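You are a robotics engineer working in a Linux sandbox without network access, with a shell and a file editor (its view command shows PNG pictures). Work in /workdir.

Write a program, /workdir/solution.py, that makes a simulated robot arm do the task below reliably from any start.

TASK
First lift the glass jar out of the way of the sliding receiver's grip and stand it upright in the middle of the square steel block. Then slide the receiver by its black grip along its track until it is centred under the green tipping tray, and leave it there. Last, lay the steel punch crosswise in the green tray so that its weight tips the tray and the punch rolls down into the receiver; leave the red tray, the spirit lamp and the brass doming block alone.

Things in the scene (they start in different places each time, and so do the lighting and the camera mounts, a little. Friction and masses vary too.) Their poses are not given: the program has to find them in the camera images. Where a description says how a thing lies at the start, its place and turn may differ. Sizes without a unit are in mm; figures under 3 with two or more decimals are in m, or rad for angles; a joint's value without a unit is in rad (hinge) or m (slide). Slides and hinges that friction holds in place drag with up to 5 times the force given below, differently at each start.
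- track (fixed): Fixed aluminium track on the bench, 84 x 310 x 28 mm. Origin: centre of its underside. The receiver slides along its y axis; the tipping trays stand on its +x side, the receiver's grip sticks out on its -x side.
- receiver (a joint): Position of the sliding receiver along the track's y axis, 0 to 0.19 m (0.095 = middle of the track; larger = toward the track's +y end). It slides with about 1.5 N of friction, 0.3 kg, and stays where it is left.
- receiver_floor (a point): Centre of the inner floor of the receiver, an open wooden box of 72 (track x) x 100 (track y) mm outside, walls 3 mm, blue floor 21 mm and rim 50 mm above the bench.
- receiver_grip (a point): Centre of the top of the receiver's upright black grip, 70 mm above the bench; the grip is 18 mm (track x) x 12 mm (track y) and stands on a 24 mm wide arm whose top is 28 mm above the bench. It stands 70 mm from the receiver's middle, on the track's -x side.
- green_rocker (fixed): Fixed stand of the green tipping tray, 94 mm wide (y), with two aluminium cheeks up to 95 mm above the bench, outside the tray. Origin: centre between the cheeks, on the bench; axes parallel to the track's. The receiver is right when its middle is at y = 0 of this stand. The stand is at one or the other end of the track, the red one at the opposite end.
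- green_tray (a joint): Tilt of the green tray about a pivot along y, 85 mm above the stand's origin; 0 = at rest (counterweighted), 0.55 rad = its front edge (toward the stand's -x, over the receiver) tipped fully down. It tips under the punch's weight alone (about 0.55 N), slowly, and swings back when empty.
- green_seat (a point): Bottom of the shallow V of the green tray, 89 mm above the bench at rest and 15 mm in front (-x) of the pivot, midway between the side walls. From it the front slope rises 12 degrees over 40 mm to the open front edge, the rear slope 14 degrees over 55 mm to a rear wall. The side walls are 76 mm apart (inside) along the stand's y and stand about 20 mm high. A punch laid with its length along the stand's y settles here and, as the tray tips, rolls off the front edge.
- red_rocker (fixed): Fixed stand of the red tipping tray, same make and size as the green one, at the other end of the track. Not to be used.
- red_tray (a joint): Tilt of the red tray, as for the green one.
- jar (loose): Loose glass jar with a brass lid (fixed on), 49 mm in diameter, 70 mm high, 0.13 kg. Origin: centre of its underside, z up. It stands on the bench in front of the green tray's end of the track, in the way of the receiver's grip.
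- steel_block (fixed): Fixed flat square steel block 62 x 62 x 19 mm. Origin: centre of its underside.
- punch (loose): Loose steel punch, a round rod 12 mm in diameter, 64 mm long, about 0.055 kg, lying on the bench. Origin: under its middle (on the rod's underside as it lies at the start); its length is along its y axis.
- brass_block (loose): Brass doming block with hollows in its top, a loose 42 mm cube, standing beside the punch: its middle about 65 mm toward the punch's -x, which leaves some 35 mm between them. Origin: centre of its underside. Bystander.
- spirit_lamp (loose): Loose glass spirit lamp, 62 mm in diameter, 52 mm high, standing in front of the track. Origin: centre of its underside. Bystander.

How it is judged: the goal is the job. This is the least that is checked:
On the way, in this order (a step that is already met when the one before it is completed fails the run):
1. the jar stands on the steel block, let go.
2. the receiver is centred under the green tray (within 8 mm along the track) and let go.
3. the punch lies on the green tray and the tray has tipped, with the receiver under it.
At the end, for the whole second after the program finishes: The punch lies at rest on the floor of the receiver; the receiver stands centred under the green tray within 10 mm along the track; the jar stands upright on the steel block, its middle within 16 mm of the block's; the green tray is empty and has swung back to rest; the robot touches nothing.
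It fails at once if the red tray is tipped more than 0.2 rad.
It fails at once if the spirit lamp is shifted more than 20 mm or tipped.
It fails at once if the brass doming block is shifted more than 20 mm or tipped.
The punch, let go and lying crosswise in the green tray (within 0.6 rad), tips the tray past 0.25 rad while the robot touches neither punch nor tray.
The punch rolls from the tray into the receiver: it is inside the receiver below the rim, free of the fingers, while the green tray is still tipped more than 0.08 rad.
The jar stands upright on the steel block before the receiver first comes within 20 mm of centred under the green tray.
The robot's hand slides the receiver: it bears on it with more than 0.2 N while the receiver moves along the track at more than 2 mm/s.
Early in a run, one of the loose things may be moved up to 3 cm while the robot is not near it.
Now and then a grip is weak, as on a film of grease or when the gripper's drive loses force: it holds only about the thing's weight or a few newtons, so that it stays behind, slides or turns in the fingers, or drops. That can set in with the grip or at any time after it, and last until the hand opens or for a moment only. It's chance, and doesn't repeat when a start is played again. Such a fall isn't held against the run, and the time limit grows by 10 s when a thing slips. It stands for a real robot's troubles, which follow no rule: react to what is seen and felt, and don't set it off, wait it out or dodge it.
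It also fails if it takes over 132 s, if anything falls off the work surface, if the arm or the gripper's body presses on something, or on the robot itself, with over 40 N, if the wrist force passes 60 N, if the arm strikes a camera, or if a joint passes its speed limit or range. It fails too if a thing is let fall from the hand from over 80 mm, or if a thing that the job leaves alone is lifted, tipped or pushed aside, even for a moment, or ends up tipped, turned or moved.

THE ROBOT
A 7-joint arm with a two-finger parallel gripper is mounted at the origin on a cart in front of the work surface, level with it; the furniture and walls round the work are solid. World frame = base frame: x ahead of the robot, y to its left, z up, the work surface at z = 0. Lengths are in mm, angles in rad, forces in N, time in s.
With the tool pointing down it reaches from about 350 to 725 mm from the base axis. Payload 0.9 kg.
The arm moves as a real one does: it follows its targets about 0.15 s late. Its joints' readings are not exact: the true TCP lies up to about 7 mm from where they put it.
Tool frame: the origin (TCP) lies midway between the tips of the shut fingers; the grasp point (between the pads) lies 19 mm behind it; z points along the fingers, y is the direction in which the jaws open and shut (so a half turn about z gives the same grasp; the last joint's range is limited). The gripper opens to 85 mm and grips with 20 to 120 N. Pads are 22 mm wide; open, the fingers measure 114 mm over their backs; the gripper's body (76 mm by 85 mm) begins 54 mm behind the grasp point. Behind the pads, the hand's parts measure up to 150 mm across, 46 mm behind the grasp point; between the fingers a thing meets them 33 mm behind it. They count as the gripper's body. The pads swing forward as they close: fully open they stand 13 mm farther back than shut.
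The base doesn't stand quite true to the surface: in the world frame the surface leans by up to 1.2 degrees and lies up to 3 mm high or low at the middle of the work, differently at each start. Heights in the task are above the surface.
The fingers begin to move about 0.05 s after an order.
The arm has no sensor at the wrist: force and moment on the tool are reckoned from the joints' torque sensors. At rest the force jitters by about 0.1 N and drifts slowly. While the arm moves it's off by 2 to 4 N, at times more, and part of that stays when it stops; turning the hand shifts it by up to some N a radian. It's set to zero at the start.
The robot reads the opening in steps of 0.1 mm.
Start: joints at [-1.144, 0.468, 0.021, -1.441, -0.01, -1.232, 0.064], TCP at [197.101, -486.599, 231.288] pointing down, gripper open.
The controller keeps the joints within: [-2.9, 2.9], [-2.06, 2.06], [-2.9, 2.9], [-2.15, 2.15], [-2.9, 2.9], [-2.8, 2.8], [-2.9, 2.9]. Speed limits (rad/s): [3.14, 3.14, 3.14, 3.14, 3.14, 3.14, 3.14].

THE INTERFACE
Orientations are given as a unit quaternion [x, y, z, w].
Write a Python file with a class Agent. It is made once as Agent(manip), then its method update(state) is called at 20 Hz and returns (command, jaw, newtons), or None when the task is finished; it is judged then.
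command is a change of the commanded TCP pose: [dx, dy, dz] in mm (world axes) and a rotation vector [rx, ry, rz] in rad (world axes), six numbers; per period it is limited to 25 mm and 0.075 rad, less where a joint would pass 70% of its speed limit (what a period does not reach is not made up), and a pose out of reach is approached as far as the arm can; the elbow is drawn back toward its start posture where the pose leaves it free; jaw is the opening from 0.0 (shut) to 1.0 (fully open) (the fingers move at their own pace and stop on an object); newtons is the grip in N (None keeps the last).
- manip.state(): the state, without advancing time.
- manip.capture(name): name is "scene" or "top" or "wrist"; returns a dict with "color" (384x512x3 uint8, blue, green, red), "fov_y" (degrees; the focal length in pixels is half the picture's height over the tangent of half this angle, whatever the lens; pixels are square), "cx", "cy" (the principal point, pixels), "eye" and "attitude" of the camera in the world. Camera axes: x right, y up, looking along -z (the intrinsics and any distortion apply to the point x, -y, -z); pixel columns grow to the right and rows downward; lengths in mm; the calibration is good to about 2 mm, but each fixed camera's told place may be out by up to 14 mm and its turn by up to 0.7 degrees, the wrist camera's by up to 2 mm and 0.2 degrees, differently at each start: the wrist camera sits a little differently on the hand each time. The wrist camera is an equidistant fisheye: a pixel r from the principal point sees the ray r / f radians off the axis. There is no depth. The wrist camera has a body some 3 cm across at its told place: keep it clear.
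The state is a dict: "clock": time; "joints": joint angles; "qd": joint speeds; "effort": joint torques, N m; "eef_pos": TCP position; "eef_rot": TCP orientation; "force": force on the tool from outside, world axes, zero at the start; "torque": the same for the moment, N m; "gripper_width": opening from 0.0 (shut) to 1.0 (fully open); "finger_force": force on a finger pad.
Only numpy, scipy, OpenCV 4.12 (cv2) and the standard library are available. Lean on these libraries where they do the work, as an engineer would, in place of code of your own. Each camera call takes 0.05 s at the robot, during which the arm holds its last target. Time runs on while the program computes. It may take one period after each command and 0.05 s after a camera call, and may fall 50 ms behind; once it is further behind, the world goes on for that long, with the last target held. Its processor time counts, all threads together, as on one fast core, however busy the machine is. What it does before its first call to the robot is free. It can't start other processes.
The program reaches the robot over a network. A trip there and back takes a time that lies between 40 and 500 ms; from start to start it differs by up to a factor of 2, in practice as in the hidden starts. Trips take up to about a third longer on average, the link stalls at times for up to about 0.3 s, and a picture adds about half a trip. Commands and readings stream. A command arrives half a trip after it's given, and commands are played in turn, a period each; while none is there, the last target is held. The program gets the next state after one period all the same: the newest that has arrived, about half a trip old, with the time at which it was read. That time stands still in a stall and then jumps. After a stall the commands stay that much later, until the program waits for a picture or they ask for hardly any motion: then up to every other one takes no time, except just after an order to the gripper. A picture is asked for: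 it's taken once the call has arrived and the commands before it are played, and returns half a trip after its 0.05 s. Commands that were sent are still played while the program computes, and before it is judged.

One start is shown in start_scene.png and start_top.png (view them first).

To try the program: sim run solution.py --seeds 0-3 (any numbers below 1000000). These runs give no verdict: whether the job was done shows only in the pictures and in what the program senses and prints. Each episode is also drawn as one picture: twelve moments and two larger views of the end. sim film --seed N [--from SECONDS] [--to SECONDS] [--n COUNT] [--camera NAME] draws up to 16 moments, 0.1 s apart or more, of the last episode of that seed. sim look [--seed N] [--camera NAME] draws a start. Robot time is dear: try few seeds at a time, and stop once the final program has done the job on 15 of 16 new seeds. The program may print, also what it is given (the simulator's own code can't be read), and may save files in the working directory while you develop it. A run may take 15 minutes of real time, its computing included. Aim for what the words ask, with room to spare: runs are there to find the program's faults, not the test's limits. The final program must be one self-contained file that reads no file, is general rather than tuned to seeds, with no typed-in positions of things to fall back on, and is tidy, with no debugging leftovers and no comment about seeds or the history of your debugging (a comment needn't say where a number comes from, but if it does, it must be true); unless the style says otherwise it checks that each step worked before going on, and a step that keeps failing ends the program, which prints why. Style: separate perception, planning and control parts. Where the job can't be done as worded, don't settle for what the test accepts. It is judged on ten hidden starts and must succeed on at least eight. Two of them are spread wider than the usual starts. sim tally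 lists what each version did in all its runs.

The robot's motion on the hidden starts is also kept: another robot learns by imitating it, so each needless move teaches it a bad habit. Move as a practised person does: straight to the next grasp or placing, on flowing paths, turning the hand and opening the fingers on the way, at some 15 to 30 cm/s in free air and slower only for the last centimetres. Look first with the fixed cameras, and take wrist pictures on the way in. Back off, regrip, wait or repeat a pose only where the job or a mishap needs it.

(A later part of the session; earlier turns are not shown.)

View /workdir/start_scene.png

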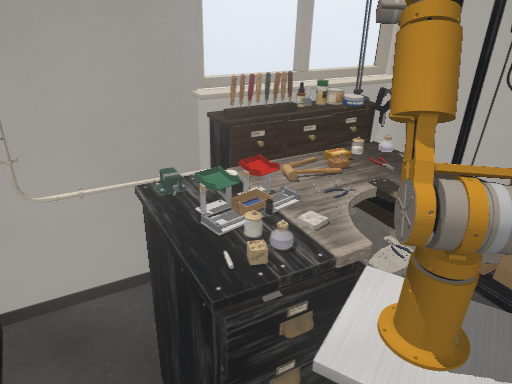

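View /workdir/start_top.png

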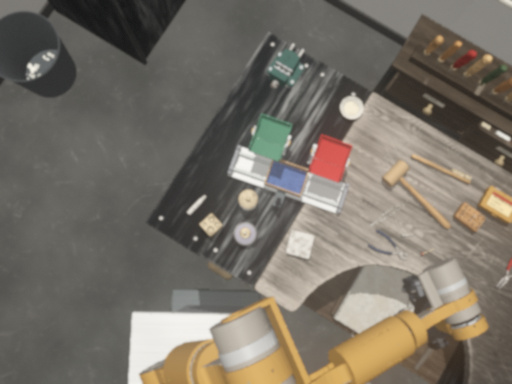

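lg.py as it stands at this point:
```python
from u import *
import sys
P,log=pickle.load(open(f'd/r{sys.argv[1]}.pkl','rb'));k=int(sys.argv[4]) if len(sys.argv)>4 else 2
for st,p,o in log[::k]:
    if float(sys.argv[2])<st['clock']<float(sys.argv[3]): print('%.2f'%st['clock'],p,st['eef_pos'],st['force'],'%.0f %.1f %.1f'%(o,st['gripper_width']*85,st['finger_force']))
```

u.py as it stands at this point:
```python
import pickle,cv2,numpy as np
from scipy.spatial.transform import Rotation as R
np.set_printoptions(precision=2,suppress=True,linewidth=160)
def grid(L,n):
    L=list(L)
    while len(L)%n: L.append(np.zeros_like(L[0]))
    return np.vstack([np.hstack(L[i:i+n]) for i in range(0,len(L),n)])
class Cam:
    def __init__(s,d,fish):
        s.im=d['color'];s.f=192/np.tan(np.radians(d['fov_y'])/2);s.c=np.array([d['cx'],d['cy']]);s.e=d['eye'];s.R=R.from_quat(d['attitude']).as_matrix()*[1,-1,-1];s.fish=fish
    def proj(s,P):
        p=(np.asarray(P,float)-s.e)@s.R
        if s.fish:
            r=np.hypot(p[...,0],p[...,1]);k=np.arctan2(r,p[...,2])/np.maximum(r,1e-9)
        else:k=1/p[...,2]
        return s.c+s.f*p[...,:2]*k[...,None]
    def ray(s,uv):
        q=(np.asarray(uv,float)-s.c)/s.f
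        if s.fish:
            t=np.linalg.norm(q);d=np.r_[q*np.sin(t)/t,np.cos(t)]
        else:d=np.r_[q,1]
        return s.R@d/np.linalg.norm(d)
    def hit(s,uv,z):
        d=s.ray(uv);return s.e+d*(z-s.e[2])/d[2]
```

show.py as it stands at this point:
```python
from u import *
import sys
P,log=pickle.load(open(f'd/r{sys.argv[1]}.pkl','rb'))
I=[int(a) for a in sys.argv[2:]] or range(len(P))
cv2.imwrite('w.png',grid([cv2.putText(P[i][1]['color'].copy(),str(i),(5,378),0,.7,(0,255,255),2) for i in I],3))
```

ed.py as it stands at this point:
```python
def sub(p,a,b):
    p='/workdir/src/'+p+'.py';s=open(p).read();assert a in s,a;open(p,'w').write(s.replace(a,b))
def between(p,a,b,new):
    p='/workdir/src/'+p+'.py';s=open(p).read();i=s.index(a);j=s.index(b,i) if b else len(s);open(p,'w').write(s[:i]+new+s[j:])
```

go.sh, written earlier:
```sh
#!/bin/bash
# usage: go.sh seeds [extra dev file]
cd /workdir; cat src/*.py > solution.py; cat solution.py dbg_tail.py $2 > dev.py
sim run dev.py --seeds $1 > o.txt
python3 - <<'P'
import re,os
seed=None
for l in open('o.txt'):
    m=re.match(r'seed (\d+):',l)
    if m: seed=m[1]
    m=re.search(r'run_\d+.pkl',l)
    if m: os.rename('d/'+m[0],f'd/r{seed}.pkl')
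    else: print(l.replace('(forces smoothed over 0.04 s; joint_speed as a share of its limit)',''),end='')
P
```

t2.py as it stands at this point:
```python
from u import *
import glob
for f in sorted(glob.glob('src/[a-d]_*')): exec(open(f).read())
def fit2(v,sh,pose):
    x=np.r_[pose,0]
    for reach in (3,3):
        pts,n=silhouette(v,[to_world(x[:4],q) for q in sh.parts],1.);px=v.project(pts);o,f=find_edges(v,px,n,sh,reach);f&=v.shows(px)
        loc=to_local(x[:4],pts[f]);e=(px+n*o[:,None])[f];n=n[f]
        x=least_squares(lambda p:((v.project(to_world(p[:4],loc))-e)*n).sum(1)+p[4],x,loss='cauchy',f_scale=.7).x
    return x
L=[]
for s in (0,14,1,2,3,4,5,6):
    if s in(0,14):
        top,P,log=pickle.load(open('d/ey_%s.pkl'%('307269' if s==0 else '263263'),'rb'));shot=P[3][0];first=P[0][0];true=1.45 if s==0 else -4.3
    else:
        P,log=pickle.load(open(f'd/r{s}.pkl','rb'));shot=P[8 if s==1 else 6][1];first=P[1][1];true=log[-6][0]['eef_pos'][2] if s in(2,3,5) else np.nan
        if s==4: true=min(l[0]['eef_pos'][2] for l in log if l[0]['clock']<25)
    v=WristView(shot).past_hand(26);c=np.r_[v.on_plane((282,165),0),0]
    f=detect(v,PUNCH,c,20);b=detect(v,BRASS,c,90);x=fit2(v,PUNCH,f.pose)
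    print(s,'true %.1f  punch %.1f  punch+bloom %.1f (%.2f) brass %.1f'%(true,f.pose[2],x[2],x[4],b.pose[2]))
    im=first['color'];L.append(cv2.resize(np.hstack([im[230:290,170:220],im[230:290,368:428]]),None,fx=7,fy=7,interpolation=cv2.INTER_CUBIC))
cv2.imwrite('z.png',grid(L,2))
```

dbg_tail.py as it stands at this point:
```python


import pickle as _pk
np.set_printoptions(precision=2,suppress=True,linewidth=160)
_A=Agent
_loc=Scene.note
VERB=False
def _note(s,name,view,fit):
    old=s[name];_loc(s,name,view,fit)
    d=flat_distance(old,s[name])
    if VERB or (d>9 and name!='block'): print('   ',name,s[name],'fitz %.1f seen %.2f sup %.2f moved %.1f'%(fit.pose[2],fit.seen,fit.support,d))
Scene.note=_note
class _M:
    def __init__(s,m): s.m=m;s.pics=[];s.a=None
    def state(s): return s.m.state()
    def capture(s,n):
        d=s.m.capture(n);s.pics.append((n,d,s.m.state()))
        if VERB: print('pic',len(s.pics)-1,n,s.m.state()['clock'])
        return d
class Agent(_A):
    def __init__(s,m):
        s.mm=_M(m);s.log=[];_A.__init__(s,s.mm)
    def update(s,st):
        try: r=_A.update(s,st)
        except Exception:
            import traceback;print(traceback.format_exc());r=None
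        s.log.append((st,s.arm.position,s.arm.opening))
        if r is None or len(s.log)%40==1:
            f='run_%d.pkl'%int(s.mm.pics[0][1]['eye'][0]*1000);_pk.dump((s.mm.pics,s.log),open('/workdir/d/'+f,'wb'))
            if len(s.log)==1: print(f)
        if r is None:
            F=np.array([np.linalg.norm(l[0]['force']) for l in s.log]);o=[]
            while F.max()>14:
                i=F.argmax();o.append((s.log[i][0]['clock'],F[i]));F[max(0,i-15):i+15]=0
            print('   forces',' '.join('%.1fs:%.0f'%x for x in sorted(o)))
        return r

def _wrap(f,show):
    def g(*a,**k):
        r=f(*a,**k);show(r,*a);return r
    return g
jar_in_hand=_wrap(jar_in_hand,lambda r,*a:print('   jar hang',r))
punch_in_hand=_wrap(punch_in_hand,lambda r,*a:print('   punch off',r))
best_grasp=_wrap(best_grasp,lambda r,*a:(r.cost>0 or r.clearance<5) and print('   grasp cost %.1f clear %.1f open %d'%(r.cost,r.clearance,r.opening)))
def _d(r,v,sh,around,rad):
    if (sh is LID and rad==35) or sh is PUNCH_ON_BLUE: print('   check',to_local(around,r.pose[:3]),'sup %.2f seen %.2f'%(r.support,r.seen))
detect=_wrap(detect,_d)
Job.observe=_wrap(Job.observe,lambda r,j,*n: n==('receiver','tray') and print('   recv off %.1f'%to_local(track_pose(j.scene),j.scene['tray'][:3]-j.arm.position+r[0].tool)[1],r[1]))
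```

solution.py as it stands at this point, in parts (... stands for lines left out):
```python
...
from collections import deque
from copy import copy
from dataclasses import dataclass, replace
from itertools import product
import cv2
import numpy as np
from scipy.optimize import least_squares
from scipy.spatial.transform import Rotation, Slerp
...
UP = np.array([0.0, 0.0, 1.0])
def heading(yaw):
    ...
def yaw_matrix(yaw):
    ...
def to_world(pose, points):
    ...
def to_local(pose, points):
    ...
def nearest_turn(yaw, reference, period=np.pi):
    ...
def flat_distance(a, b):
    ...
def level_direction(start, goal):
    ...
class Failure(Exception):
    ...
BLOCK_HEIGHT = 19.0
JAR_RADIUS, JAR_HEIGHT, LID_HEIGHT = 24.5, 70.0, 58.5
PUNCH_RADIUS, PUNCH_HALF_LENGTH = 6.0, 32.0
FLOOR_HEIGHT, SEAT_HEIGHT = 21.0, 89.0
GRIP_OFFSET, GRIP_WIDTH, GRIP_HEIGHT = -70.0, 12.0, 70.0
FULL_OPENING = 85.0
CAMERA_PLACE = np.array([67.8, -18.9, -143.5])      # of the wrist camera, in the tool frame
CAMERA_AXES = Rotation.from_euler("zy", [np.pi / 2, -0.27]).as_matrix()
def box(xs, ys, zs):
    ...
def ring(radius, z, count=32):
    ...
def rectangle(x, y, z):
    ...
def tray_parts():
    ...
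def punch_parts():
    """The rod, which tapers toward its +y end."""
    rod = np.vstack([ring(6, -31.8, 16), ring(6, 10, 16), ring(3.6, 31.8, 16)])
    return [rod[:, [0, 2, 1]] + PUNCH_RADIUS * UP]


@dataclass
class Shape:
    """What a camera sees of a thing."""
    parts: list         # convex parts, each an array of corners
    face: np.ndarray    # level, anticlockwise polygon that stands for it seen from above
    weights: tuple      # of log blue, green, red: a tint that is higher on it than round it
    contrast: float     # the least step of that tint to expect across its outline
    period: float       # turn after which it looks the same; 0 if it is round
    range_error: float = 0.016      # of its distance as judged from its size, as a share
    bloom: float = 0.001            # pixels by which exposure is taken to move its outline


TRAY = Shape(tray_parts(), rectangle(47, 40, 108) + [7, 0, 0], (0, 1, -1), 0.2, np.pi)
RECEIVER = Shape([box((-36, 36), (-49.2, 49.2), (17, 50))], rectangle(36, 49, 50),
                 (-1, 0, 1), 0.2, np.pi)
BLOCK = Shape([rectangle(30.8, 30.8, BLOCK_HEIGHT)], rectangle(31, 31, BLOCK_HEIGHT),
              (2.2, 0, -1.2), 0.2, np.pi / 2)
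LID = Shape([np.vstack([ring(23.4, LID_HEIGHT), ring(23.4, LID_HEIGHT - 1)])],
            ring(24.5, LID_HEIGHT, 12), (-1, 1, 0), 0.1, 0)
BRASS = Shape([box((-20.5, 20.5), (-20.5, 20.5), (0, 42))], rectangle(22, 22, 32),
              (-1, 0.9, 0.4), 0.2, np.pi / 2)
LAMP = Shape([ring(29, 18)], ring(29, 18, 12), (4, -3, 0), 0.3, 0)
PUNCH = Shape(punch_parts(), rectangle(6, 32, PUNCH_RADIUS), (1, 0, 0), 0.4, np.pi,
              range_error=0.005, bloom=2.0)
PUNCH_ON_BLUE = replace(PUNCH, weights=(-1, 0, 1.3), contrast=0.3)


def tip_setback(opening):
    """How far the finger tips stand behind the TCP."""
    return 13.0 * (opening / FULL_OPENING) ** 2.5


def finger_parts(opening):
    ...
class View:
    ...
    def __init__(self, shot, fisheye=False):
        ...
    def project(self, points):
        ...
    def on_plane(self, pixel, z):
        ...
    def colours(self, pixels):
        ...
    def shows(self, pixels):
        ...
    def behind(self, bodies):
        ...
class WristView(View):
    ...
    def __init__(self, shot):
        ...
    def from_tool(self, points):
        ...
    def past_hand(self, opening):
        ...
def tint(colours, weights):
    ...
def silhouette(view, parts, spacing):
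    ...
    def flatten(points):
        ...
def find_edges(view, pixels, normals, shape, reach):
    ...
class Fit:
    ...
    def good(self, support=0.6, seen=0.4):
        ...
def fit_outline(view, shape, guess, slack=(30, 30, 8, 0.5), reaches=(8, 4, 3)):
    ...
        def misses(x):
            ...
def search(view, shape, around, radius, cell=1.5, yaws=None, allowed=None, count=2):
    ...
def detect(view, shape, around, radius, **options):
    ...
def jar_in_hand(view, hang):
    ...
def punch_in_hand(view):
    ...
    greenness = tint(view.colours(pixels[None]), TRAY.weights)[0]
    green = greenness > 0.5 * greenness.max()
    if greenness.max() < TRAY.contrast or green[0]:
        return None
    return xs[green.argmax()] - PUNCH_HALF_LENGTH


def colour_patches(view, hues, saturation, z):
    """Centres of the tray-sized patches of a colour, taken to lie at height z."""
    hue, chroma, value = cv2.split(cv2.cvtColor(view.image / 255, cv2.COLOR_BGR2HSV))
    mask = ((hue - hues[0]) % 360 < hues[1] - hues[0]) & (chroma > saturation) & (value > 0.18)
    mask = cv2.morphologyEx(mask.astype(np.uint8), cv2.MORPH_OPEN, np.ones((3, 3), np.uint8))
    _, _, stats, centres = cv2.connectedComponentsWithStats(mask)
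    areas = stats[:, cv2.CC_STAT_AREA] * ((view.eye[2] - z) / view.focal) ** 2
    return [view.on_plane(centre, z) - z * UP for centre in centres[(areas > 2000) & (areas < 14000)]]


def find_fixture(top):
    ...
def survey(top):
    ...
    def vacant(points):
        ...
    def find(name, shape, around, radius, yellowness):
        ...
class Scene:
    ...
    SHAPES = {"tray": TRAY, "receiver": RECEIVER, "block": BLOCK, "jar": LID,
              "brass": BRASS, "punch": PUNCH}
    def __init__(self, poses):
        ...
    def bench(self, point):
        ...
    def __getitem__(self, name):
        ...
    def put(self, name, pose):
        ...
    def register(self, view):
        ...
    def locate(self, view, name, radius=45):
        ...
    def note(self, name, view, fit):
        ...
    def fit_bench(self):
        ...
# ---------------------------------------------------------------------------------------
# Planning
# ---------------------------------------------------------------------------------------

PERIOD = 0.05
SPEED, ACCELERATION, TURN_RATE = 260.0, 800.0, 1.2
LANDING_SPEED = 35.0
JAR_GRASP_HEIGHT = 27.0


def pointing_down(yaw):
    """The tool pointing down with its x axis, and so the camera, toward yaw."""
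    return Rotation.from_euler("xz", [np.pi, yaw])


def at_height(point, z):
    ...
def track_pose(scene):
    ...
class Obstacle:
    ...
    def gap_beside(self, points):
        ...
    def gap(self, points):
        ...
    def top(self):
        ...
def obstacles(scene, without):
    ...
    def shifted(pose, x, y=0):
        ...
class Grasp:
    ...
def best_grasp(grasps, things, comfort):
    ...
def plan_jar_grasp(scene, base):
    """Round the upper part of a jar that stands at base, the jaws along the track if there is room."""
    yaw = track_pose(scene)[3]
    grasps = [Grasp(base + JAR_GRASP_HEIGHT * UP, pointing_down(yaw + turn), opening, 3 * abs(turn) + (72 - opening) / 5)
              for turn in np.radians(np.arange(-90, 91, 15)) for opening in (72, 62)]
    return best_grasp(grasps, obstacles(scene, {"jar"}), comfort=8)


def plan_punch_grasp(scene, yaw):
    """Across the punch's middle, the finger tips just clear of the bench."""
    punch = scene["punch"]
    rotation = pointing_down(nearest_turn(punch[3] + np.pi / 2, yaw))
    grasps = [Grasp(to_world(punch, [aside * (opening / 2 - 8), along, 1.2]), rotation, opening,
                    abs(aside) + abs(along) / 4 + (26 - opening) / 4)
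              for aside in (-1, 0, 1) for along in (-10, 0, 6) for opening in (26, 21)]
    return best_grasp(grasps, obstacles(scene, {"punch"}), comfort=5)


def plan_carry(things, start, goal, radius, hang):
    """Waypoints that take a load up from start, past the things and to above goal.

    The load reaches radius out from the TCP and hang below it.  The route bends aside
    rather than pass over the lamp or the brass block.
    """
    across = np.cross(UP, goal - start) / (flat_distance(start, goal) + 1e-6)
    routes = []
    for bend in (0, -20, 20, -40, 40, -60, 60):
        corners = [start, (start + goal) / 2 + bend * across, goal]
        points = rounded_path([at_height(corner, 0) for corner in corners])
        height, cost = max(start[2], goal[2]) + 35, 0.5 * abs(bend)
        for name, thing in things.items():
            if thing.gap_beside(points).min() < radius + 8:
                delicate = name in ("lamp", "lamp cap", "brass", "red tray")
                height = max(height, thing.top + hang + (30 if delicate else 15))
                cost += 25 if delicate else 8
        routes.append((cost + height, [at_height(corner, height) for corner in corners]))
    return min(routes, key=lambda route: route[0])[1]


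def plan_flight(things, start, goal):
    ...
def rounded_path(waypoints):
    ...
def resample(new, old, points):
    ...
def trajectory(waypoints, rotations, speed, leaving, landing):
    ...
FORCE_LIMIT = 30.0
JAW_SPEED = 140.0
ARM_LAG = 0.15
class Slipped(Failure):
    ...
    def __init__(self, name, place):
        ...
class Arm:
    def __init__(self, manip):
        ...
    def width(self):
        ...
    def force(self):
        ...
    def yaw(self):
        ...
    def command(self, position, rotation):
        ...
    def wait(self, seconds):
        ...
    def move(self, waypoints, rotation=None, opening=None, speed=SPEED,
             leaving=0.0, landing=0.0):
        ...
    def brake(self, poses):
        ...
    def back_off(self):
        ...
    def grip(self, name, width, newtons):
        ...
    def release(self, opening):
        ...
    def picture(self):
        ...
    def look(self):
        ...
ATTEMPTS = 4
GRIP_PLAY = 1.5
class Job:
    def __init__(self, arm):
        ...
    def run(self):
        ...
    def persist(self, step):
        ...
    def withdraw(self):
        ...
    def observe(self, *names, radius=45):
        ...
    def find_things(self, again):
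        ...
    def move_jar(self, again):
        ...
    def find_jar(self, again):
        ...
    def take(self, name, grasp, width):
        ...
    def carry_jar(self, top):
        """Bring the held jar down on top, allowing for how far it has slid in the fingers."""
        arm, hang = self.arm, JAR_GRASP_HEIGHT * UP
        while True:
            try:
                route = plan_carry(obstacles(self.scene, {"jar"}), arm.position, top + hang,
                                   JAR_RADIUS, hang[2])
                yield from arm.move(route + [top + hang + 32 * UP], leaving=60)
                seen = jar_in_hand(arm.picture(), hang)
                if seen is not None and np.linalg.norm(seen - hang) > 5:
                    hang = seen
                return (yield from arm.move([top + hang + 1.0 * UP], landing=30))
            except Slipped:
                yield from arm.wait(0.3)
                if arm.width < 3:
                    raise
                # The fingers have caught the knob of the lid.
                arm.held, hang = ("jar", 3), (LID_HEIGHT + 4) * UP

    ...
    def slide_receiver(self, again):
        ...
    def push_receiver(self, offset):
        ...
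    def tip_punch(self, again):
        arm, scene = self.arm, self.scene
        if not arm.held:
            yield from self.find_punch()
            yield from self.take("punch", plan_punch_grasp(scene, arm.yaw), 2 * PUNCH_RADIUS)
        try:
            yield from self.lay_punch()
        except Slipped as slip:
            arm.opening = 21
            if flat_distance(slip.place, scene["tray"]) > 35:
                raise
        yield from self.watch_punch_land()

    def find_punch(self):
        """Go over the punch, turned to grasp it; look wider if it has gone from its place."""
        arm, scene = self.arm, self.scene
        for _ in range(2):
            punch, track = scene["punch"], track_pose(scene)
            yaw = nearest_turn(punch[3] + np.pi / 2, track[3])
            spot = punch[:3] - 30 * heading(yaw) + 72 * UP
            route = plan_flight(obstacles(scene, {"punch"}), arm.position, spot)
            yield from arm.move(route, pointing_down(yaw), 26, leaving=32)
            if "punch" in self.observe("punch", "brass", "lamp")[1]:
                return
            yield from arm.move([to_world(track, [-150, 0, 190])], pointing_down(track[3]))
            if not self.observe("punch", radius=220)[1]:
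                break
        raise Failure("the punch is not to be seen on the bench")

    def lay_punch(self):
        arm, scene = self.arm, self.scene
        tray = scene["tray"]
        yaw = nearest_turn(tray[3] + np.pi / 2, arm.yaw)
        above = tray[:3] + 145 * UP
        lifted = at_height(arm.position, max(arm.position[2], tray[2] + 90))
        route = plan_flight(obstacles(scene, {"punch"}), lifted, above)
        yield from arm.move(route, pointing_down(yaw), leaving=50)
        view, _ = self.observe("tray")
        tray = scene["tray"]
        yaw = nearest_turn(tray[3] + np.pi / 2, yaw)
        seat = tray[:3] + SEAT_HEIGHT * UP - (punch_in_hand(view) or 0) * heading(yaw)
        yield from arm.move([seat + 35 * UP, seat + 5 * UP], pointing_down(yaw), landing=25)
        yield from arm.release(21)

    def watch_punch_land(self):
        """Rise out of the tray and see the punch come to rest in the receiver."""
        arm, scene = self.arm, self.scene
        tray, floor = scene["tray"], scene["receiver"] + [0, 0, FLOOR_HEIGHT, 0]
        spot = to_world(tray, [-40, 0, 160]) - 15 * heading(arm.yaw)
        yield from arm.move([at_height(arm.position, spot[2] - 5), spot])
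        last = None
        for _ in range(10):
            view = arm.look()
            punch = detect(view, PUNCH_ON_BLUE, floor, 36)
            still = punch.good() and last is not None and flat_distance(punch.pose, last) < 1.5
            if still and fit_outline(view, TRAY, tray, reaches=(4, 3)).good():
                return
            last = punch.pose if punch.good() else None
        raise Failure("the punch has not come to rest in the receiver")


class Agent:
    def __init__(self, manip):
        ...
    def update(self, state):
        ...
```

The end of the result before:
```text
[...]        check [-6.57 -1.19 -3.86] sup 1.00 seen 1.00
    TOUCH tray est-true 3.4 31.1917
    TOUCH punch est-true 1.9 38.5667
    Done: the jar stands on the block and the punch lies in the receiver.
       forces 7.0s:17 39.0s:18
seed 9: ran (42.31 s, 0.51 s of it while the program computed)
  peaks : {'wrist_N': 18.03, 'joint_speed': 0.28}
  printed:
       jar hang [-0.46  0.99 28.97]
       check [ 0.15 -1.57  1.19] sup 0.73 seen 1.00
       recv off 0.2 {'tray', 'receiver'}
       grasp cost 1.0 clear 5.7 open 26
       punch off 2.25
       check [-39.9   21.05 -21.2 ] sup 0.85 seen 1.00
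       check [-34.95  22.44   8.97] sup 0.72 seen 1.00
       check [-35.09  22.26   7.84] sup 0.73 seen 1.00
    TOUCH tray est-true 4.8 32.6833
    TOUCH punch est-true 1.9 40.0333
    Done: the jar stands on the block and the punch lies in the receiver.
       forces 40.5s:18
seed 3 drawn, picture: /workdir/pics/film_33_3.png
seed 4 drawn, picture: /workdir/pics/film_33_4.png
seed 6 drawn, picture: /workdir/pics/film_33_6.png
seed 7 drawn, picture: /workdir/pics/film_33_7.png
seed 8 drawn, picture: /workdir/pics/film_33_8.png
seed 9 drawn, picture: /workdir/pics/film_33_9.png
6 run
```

```bash
cd /workdir; python3 lg.py 3 17.5 20.5; echo; python3 lg.py 4 9.6 10.8; cat > show.py <<'E'
from u import *
import sys
L=[]
for a in sys.argv[1:]:
    s,I=a.split(':');P,_=pickle.load(open(f'd/r{s}.pkl','rb'));L+=[cv2.putText(P[int(i)][1]['color'].copy(),f'{s}:{i}',(5,378),0,.7,(0,255,255),2) for i in I.split(',')]
cv2.imwrite('w.png',grid(L,3))
E
python3 show.py 9:7,8,10 3:6,7 4:3
```

View /workdir/w.png

```text
17.55 [418.49  37.3   34.08] [418.49  36.98  -1.39] [-0.2   1.4   6.76] 0 10.3 31.4
17.65 [418.49  37.3   56.69] [418.38  36.94  -1.36] [0.62 0.92 4.16] 0 10.3 30.7
17.73 [420.45  35.33  73.96] [418.16  36.86  -1.39] [0.43 0.87 2.21] 0 10.3 30.6
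17.85 [426.79  28.94  86.56] [415.67  36.54  -0.1 ] [-0.35  1.43 -2.46] 0 11.8 1.3
17.94 [436.19  19.47  93.55] [415.58  36.47   8.36] [-1.06 -0.19 -2.81] 0 4.7 0.0
18.05 [442.95  12.66  96.19] [416.52  36.68  26.74] [-1.95 -2.46 -3.86] 0 0.0 0.0
18.15 [444.35  11.25  96.95] [417.26  37.13  47.21] [-0.06 -1.29 -2.1 ] 21 0.0 0.0
18.23 [444.35  11.25 101.11] [418.7   36.93  62.91] [-1.01 -0.54 -1.27] 21 0.0 0.0
18.35 [444.35  11.25 108.12] [424.26  30.67  80.17] [-0.81 -0.15 -1.58] 21 0.0 0.0
18.45 [444.35  11.25 109.97] [432.18  23.27  89.25] [-1.59 -1.   -2.17] 21 0.0 0.0
18.50 [444.15  11.32 109.86] [436.05  19.36  92.21] [-1.08 -1.59 -2.1 ] 21 0.0 0.0
18.65 [440.81  12.5  107.49] [442.89  12.46  97.48] [-1.14  0.71 -2.6 ] 21 14.5 0.0
18.75 [431.42  15.81 100.81] [442.84  11.5   99.57] [-1.61  0.64 -3.37] 21 20.9 0.0
18.86 [416.07  21.23  89.9 ] [443.5   11.61 105.12] [-1.14  0.87 -2.59] 26 20.9 0.0
18.94 [400.23  26.82  78.64] [444.29  11.74 108.39] [-0.88 -0.35 -2.18] 26 20.9 0.0
19.00 [390.17  30.36  71.5 ] [444.41  11.77 109.37] [-1.51 -0.66 -2.73] 26 20.9 0.0
19.15 [386.32  31.72  68.76] [443.14  11.57 108.96] [-0.84 -1.01 -1.43] 26 20.9 0.0
19.26 [385.94  31.86  68.49] [434.29  14.23 102.61] [-0.65 -1.61  1.14] 26 22.4 0.0
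19.93 [387.3   32.09  67.88] [386.99  31.45  70.08] [ 0.27 -0.04  0.02] 26 26.0 0.0
20.04 [394.48  33.3   64.69] [386.72  31.48  69.95] [0.01 0.07 0.15] 26 26.0 0.0
20.15 [405.68  35.18  58.83] [386.55  31.53  69.89] [-0.07 -0.11 -0.08] 26 26.0 0.0
20.23 [413.32  36.47  46.39] [386.46  31.56  69.79] [-0.4  -0.11  0.05] 26 26.0 0.0
20.32 [415.86  36.9   28.98] [386.28  31.57  69.5 ] [-0.77 -0.1  -0.12] 26 26.0 0.0
20.45 [415.9   36.9   15.61] [385.75  31.5   68.01] [-1.67  0.23 -1.11] 26 26.0 0.0

9.64 [ 290.2  -307.83   46.59] [ 290.45 -308.18   77.94] [ 3.16 -0.76  0.5 ] 0 46.9 31.1
9.76 [ 290.2  -307.83   46.59] [ 290.84 -308.39   74.36] [ 2.97 -0.72 -0.11] 0 46.9 31.1
9.85 [ 290.2  -307.83   46.59] [ 290.74 -308.27   67.43] [ 3.02 -0.43 -0.4 ] 68 46.9 31.1
9.97 [ 290.2  -307.83   48.09] [ 290.05 -307.93   57.62] [ 3.69 -0.49 -0.89] 68 46.9 31.1
10.07 [ 290.2  -307.83   56.09] [ 289.83 -307.91   51.56] [ 2.03  0.49 -1.27] 68 46.9 31.1
10.18 [ 290.2  -307.83   72.09] [ 289.97 -308.19   49.28] [ 0.79  4.58 30.91] 68 46.9 33.9
10.24 [ 290.2  -307.83   93.09] [ 290.23 -308.68   49.29] [ 0.46  4.09 28.68] 68 46.9 33.8
10.35 [ 290.2  -307.83  109.08] [ 290.6  -309.14   48.6 ] [ 1.98 -0.11  1.78] 68 52.8 0.0
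10.43 [ 290.2  -307.83  117.08] [ 290.36 -308.86   47.62] [ 1.   -0.5   1.29] 68 64.8 0.0
10.54 [ 290.2  -307.83  118.59] [ 288.6  -308.17   48.07] [ 1.61 -0.33 -0.08] 68 68.0 0.0
10.62 [ 290.38 -307.65  118.57] [ 286.76 -306.52   52.15] [ 1.99  0.42 -1.66] 34 68.0 0.0
```

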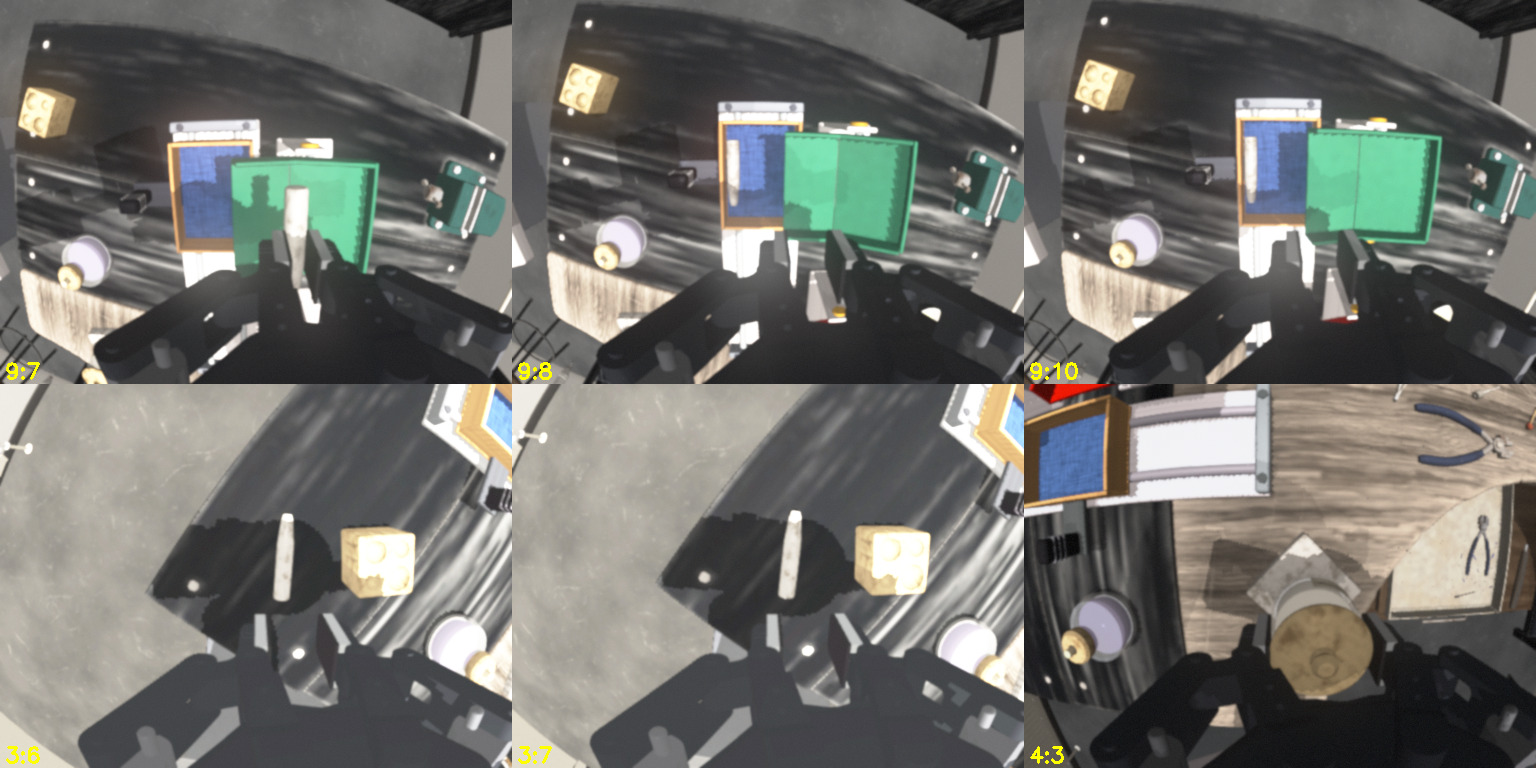

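```bash
cd /workdir; python3 - <<'E'
from ed import *
sub('b_shapes',"PUNCH_ON_BLUE = replace(PUNCH, weights=(-1, 0, 1.3), contrast=0.3)\n","")
sub('b_shapes','''    """How far the finger tips stand behind the TCP."""
    return 13.0 * (opening / FULL_OPENING) ** 2.5''','''    """How far the finger tips, which swing on links, stand behind the TCP."""
    return 57.2 - np.sqrt(57.5 ** 2 - (opening / 2 - 5.5) ** 2)''')
sub('d_scene','''def colour_patches''','''def punch_in_receiver(view, receiver):
    """Middle of the grey patch on the receiver's blue floor, or None if there is none."""
    x, y = np.mgrid[-33:34, -47:48]
    points = to_world(receiver, np.dstack([x, y, np.full(x.shape, FLOOR_HEIGHT + PUNCH_RADIUS)]))
    pixels = view.project(points)
    colours = view.colours(pixels)
    grey = (np.abs(tint(colours, RECEIVER.weights) - 0.03) < 0.22) & (tint(colours, TRAY.weights) < 0.12)
    grey = cv2.morphologyEx((grey & view.shows(pixels)).astype(np.uint8), cv2.MORPH_OPEN, np.ones((5, 5)))
    return points[grey > 0].mean(axis=0) if grey.sum() > 200 else None


def colour_patches''')
between('e_plan',"def plan_punch_grasp","def plan_carry",'''def plan_punch_grasp(things, punch, yaw):
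    """Across the punch's middle, the finger tips just clear of the bench."""
    rotation = pointing_down(nearest_turn(punch[3] + np.pi / 2, yaw))
    grasps = [Grasp(to_world(punch, [aside * (opening / 2 - 8.5), along, TIP_HEIGHT]), rotation, opening,
                    aside ** 2 + abs(along) / 4 + (26 - opening) / 4)
              for aside in (-1, -0.5, 0, 0.5, 1) for along in (-10, 0, 6) for opening in (26, 22)]
    return best_grasp(grasps, things, comfort=4)


def plan_punch_shift(things, punch, yaw):
    """A grasp on the punch's two ends, and the least shift that leaves room to grasp it across."""
    z = TIP_HEIGHT + 0.5 - tip_setback(2 * PUNCH_HALF_LENGTH)
    rotation = pointing_down(nearest_turn(punch[3], yaw))
    grasp = best_grasp([Grasp(to_world(punch, [aside, 0, z]), rotation, 78, abs(aside) / 3)
                        for aside in (-4, 0, 4)], things, comfort=4)
    for distance, side in product(range(10, 45, 5), (1, -1)):
        shift = side * distance * heading(punch[3])
        if plan_punch_grasp(things, punch + np.r_[shift, 0], yaw).clearance >= 4:
            return grasp, shift * (1 + 4 / distance)
    raise Failure("there is no free place beside the punch")


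''')
sub('e_plan',"JAR_GRASP_HEIGHT = 27.0\n","JAR_GRASP_HEIGHT = 27.0     # of the TCP above the jar's base\nTIP_HEIGHT = 0.8            # of the TCP above the bench when it takes the punch\n")
sub('g_job','''            yield from self.take("punch", plan_punch_grasp(scene, arm.yaw), 2 * PUNCH_RADIUS)
''','''            grasp = plan_punch_grasp(obstacles(scene, {"punch"}), scene["punch"], arm.yaw)
            if grasp.clearance < 1.5:
                yield from self.shift_punch()
                yield from self.find_punch()
                grasp = plan_punch_grasp(obstacles(scene, {"punch"}), scene["punch"], arm.yaw)
            yield from self.take("punch", grasp, 2 * PUNCH_RADIUS)
''')
sub('g_job','''    def lay_punch(self):''','''    def shift_punch(self):
        """Take the punch by its ends and move it away from whatever leaves no room beside it."""
        arm, scene = self.arm, self.scene
        punch = scene["punch"]
        grasp, shift = plan_punch_shift(obstacles(scene, {"punch"}), punch, track_pose(scene)[3])
        yield from self.take("punch", grasp, 2 * PUNCH_HALF_LENGTH)
        start = grasp.position
        yield from arm.move([start + 6 * UP, start + shift + 6 * UP, start + shift + 0.5 * UP], landing=6)
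        yield from arm.release(76)
        scene.put("punch", punch + np.r_[shift, 0])

    def lay_punch(self):''')
sub('g_job',"pointing_down(yaw), 26, leaving=32)","pointing_down(yaw), 26, leaving=max(32, spot[2] - 22 - arm.position[2]))")
sub('g_job','''            route = plan_flight(obstacles(scene, {"punch"}), arm.position, spot)''','''            lifted = at_height(arm.position, max(arm.position[2], spot[2]))
            route = plan_flight(obstacles(scene, {"punch"}), lifted, spot)''')
sub('g_job',"top + hang + 1.0 * UP","top + hang + 2 * UP")
sub('g_job',"seat + 5 * UP","seat + 4 * UP")
sub('g_job','''tray, floor = scene["tray"], scene["receiver"] + [0, 0, FLOOR_HEIGHT, 0]''','''tray = scene["tray"]''')
between('g_job',"            punch = detect(view, PUNCH_ON","        raise Failure(\"the punch has not come",'''            place = punch_in_receiver(view, scene["receiver"])
            still = place is not None and last is not None and flat_distance(place, last) < 1.5
            if still and fit_outline(view, TRAY, tray, reaches=(4, 3)).good():
                return
            last = place
''')
s=open('dbg_tail.py').read()
s=s.replace(" or sh is PUNCH_ON_BLUE","").replace("def _d(r,v,sh,around,rad):","punch_in_receiver=_wrap(punch_in_receiver,lambda r,v,p:print('   in receiver',r if r is None else to_local(p,r)[:2]))\ndef _d(r,v,sh,around,rad):").replace("(r.cost>0 or r.clearance<5)","(r.cost>1 or r.clearance<3)").replace("d>9","d>14")
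open('dbg_tail.py','w').write(s)
E
cat > fault.py <<'E'
# fault injection, chosen by which start this is
_PLAN={}
for _i,_f in {10:('near',),11:('jar',75),12:('jar',150),13:('punch',110),15:('jar',230)}.items():
    _PLAN[int(_pk.load(open(f'/workdir/d/s{_i}.pkl','rb'))['top']['eye'][0]*1000)]=_f
_B=Agent
class Agent(_B):
    n=0;p=None;d=0
    def update(s,st):
        r=_B.update(s,st);f=_PLAN[int(s.mm.pics[0][1]['eye'][0]*1000)];Job.f=f
        if r is None: return r
        if s.arm.held and s.arm.held[0]==f[0]:
            s.d+=np.linalg.norm(r[0][:3])
            if s.d>f[1] and s.n<6:
                s.n+=1;return r[0],(52 if f[0]=='jar' else 15)/85,r[2]
        return r
_tp=Job.tip_punch
def tip_punch(s,again):
    global plan_punch_shift
    if s.f[0]=='near' and not again:
        yield from s.find_punch()
        o=plan_punch_shift;d=s.scene['brass'][:3]-s.scene['punch'][:3]
        plan_punch_shift=lambda *a:(o(*a)[0],26*at_height(d,0)/np.linalg.norm(d))
        yield from s.shift_punch()
        plan_punch_shift=o;print('pushed near')
    yield from _tp(s,again)
Job.tip_punch=tip_punch
E
./go.sh 10,11,12,13,15 fault.py
```

```text
seed 10: ran (39.09 s, 0.52 s of it while the program computed)
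  peaks : {'wrist_N': 38.42, 'joint_speed': 0.35}
  printed:
       jar hang [-4.14 -0.11 26.29]
       check [1.79 0.13 3.93] sup 0.93 seen 1.00
       recv off -1.1 {'tray', 'receiver'}
       grasp cost 0.2 clear 0.4 open 26
    pushed near
       grasp cost 1.0 clear -3.7 open 26
       grasp cost 1.0 clear -11.5 open 26
       grasp cost 1.0 clear -0.0 open 26
       grasp cost 1.0 clear -15.8 open 26
       grasp cost 0.2 clear 1.5 open 26
       grasp cost 1.8 clear -16.8 open 26
       grasp cost 0.2 clear 3.0 open 26
       grasp cost 0.2 clear -17.2 open 26
    tip_punch, attempt 1: the hand ran into something.
       punch off 0.75
       in receiver [ 7.42 13.21]
       in receiver [-8.85  4.08]
       in receiver [-8.83  4.17]
    Done: the jar stands on the block and the punch lies in the receiver.
       forces 19.2s:23 25.2s:33 30.0s:39 35.5s:21
seed 11: ran (12.92 s, 0.68 s of it while the program computed)
  peaks : {'wrist_N': 9.05, 'joint_speed': 0.16}
  printed:
    move_jar, attempt 1: the jar slipped from the fingers.
        punch [475.36  17.3   -7.18   1.37] fitz -5.7 seen 0.76 sup 0.67 moved 47.7
    move_jar, attempt 2: the jar is not to be seen standing.
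    move_jar, attempt 3: the jar is not to be seen standing.
    move_jar, attempt 4: the jar is not to be seen standing.
    Stopped: move_jar failed 4 times.
       forces 
seed 12: ran (14.57 s, 0.67 s of it while the program computed)
  peaks : {'wrist_N': 10.32, 'joint_speed': 0.18}
  printed:
        punch [495.31  43.79  -8.63   3.43] fitz -13.9 seen 1.00 sup 1.00 moved 17.5
        brass [477.38  19.15  -6.03   0.26] fitz -25.6 seen 0.65 sup 0.70 moved 47.8
    move_jar, attempt 1: the jar slipped from the fingers.
    move_jar, attempt 2: the jar is not to be seen standing.
    move_jar, attempt 3: the jar is not to be seen standing.
    move_jar, attempt 4: the jar is not to be seen standing.
    Stopped: move_jar failed 4 times.
       forces 6.9s:15
seed 13: ran (33.08 s, 0.57 s of it while the program computed)
  peaks : {'wrist_N': 14.68, 'joint_speed': 0.45}
  printed:
       jar hang [-2.2   1.32 26.23]
       check [ 0.49 -1.98  0.69] sup 0.93 seen 1.00
       recv off 1.1 {'tray', 'receiver'}
    tip_punch, attempt 1: the punch slipped from the fingers.
        punch [445.58  66.34  -2.44   3.56] fitz -5.5 seen 1.00 sup 1.00 moved 89.2
       punch off 0.25
       in receiver [-15.11   9.36]
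       in receiver [-14.38   9.07]
    Done: the jar stands on the block and the punch lies in the receiver.
       forces 17.4s:16
seed 15: ran (14.72 s, 0.68 s of it while the program computed)
  peaks : {'wrist_N': 10.07, 'joint_speed': 0.17}
  printed:
       jar hang None
    move_jar, attempt 1: the jar slipped from the fingers.
    move_jar, attempt 2: the jar is not to be seen standing.
        punch [406.26  24.78  -2.52   4.23] fitz -3.3 seen 0.63 sup 0.79 moved 42.0
    move_jar, attempt 3: the jar is not to be seen standing.
    move_jar, attempt 4: the jar is not to be seen standing.
    Stopped: move_jar failed 4 times.
       forces 
seed 10 drawn, picture: /workdir/pics/film_38_10.png
seed 11 drawn, picture: /workdir/pics/film_38_11.png
seed 12 drawn, picture: /workdir/pics/film_38_12.png
seed 13 drawn, picture: /workdir/pics/film_38_13.png
seed 15 drawn, picture: /workdir/pics/film_38_15.png
5 run
```

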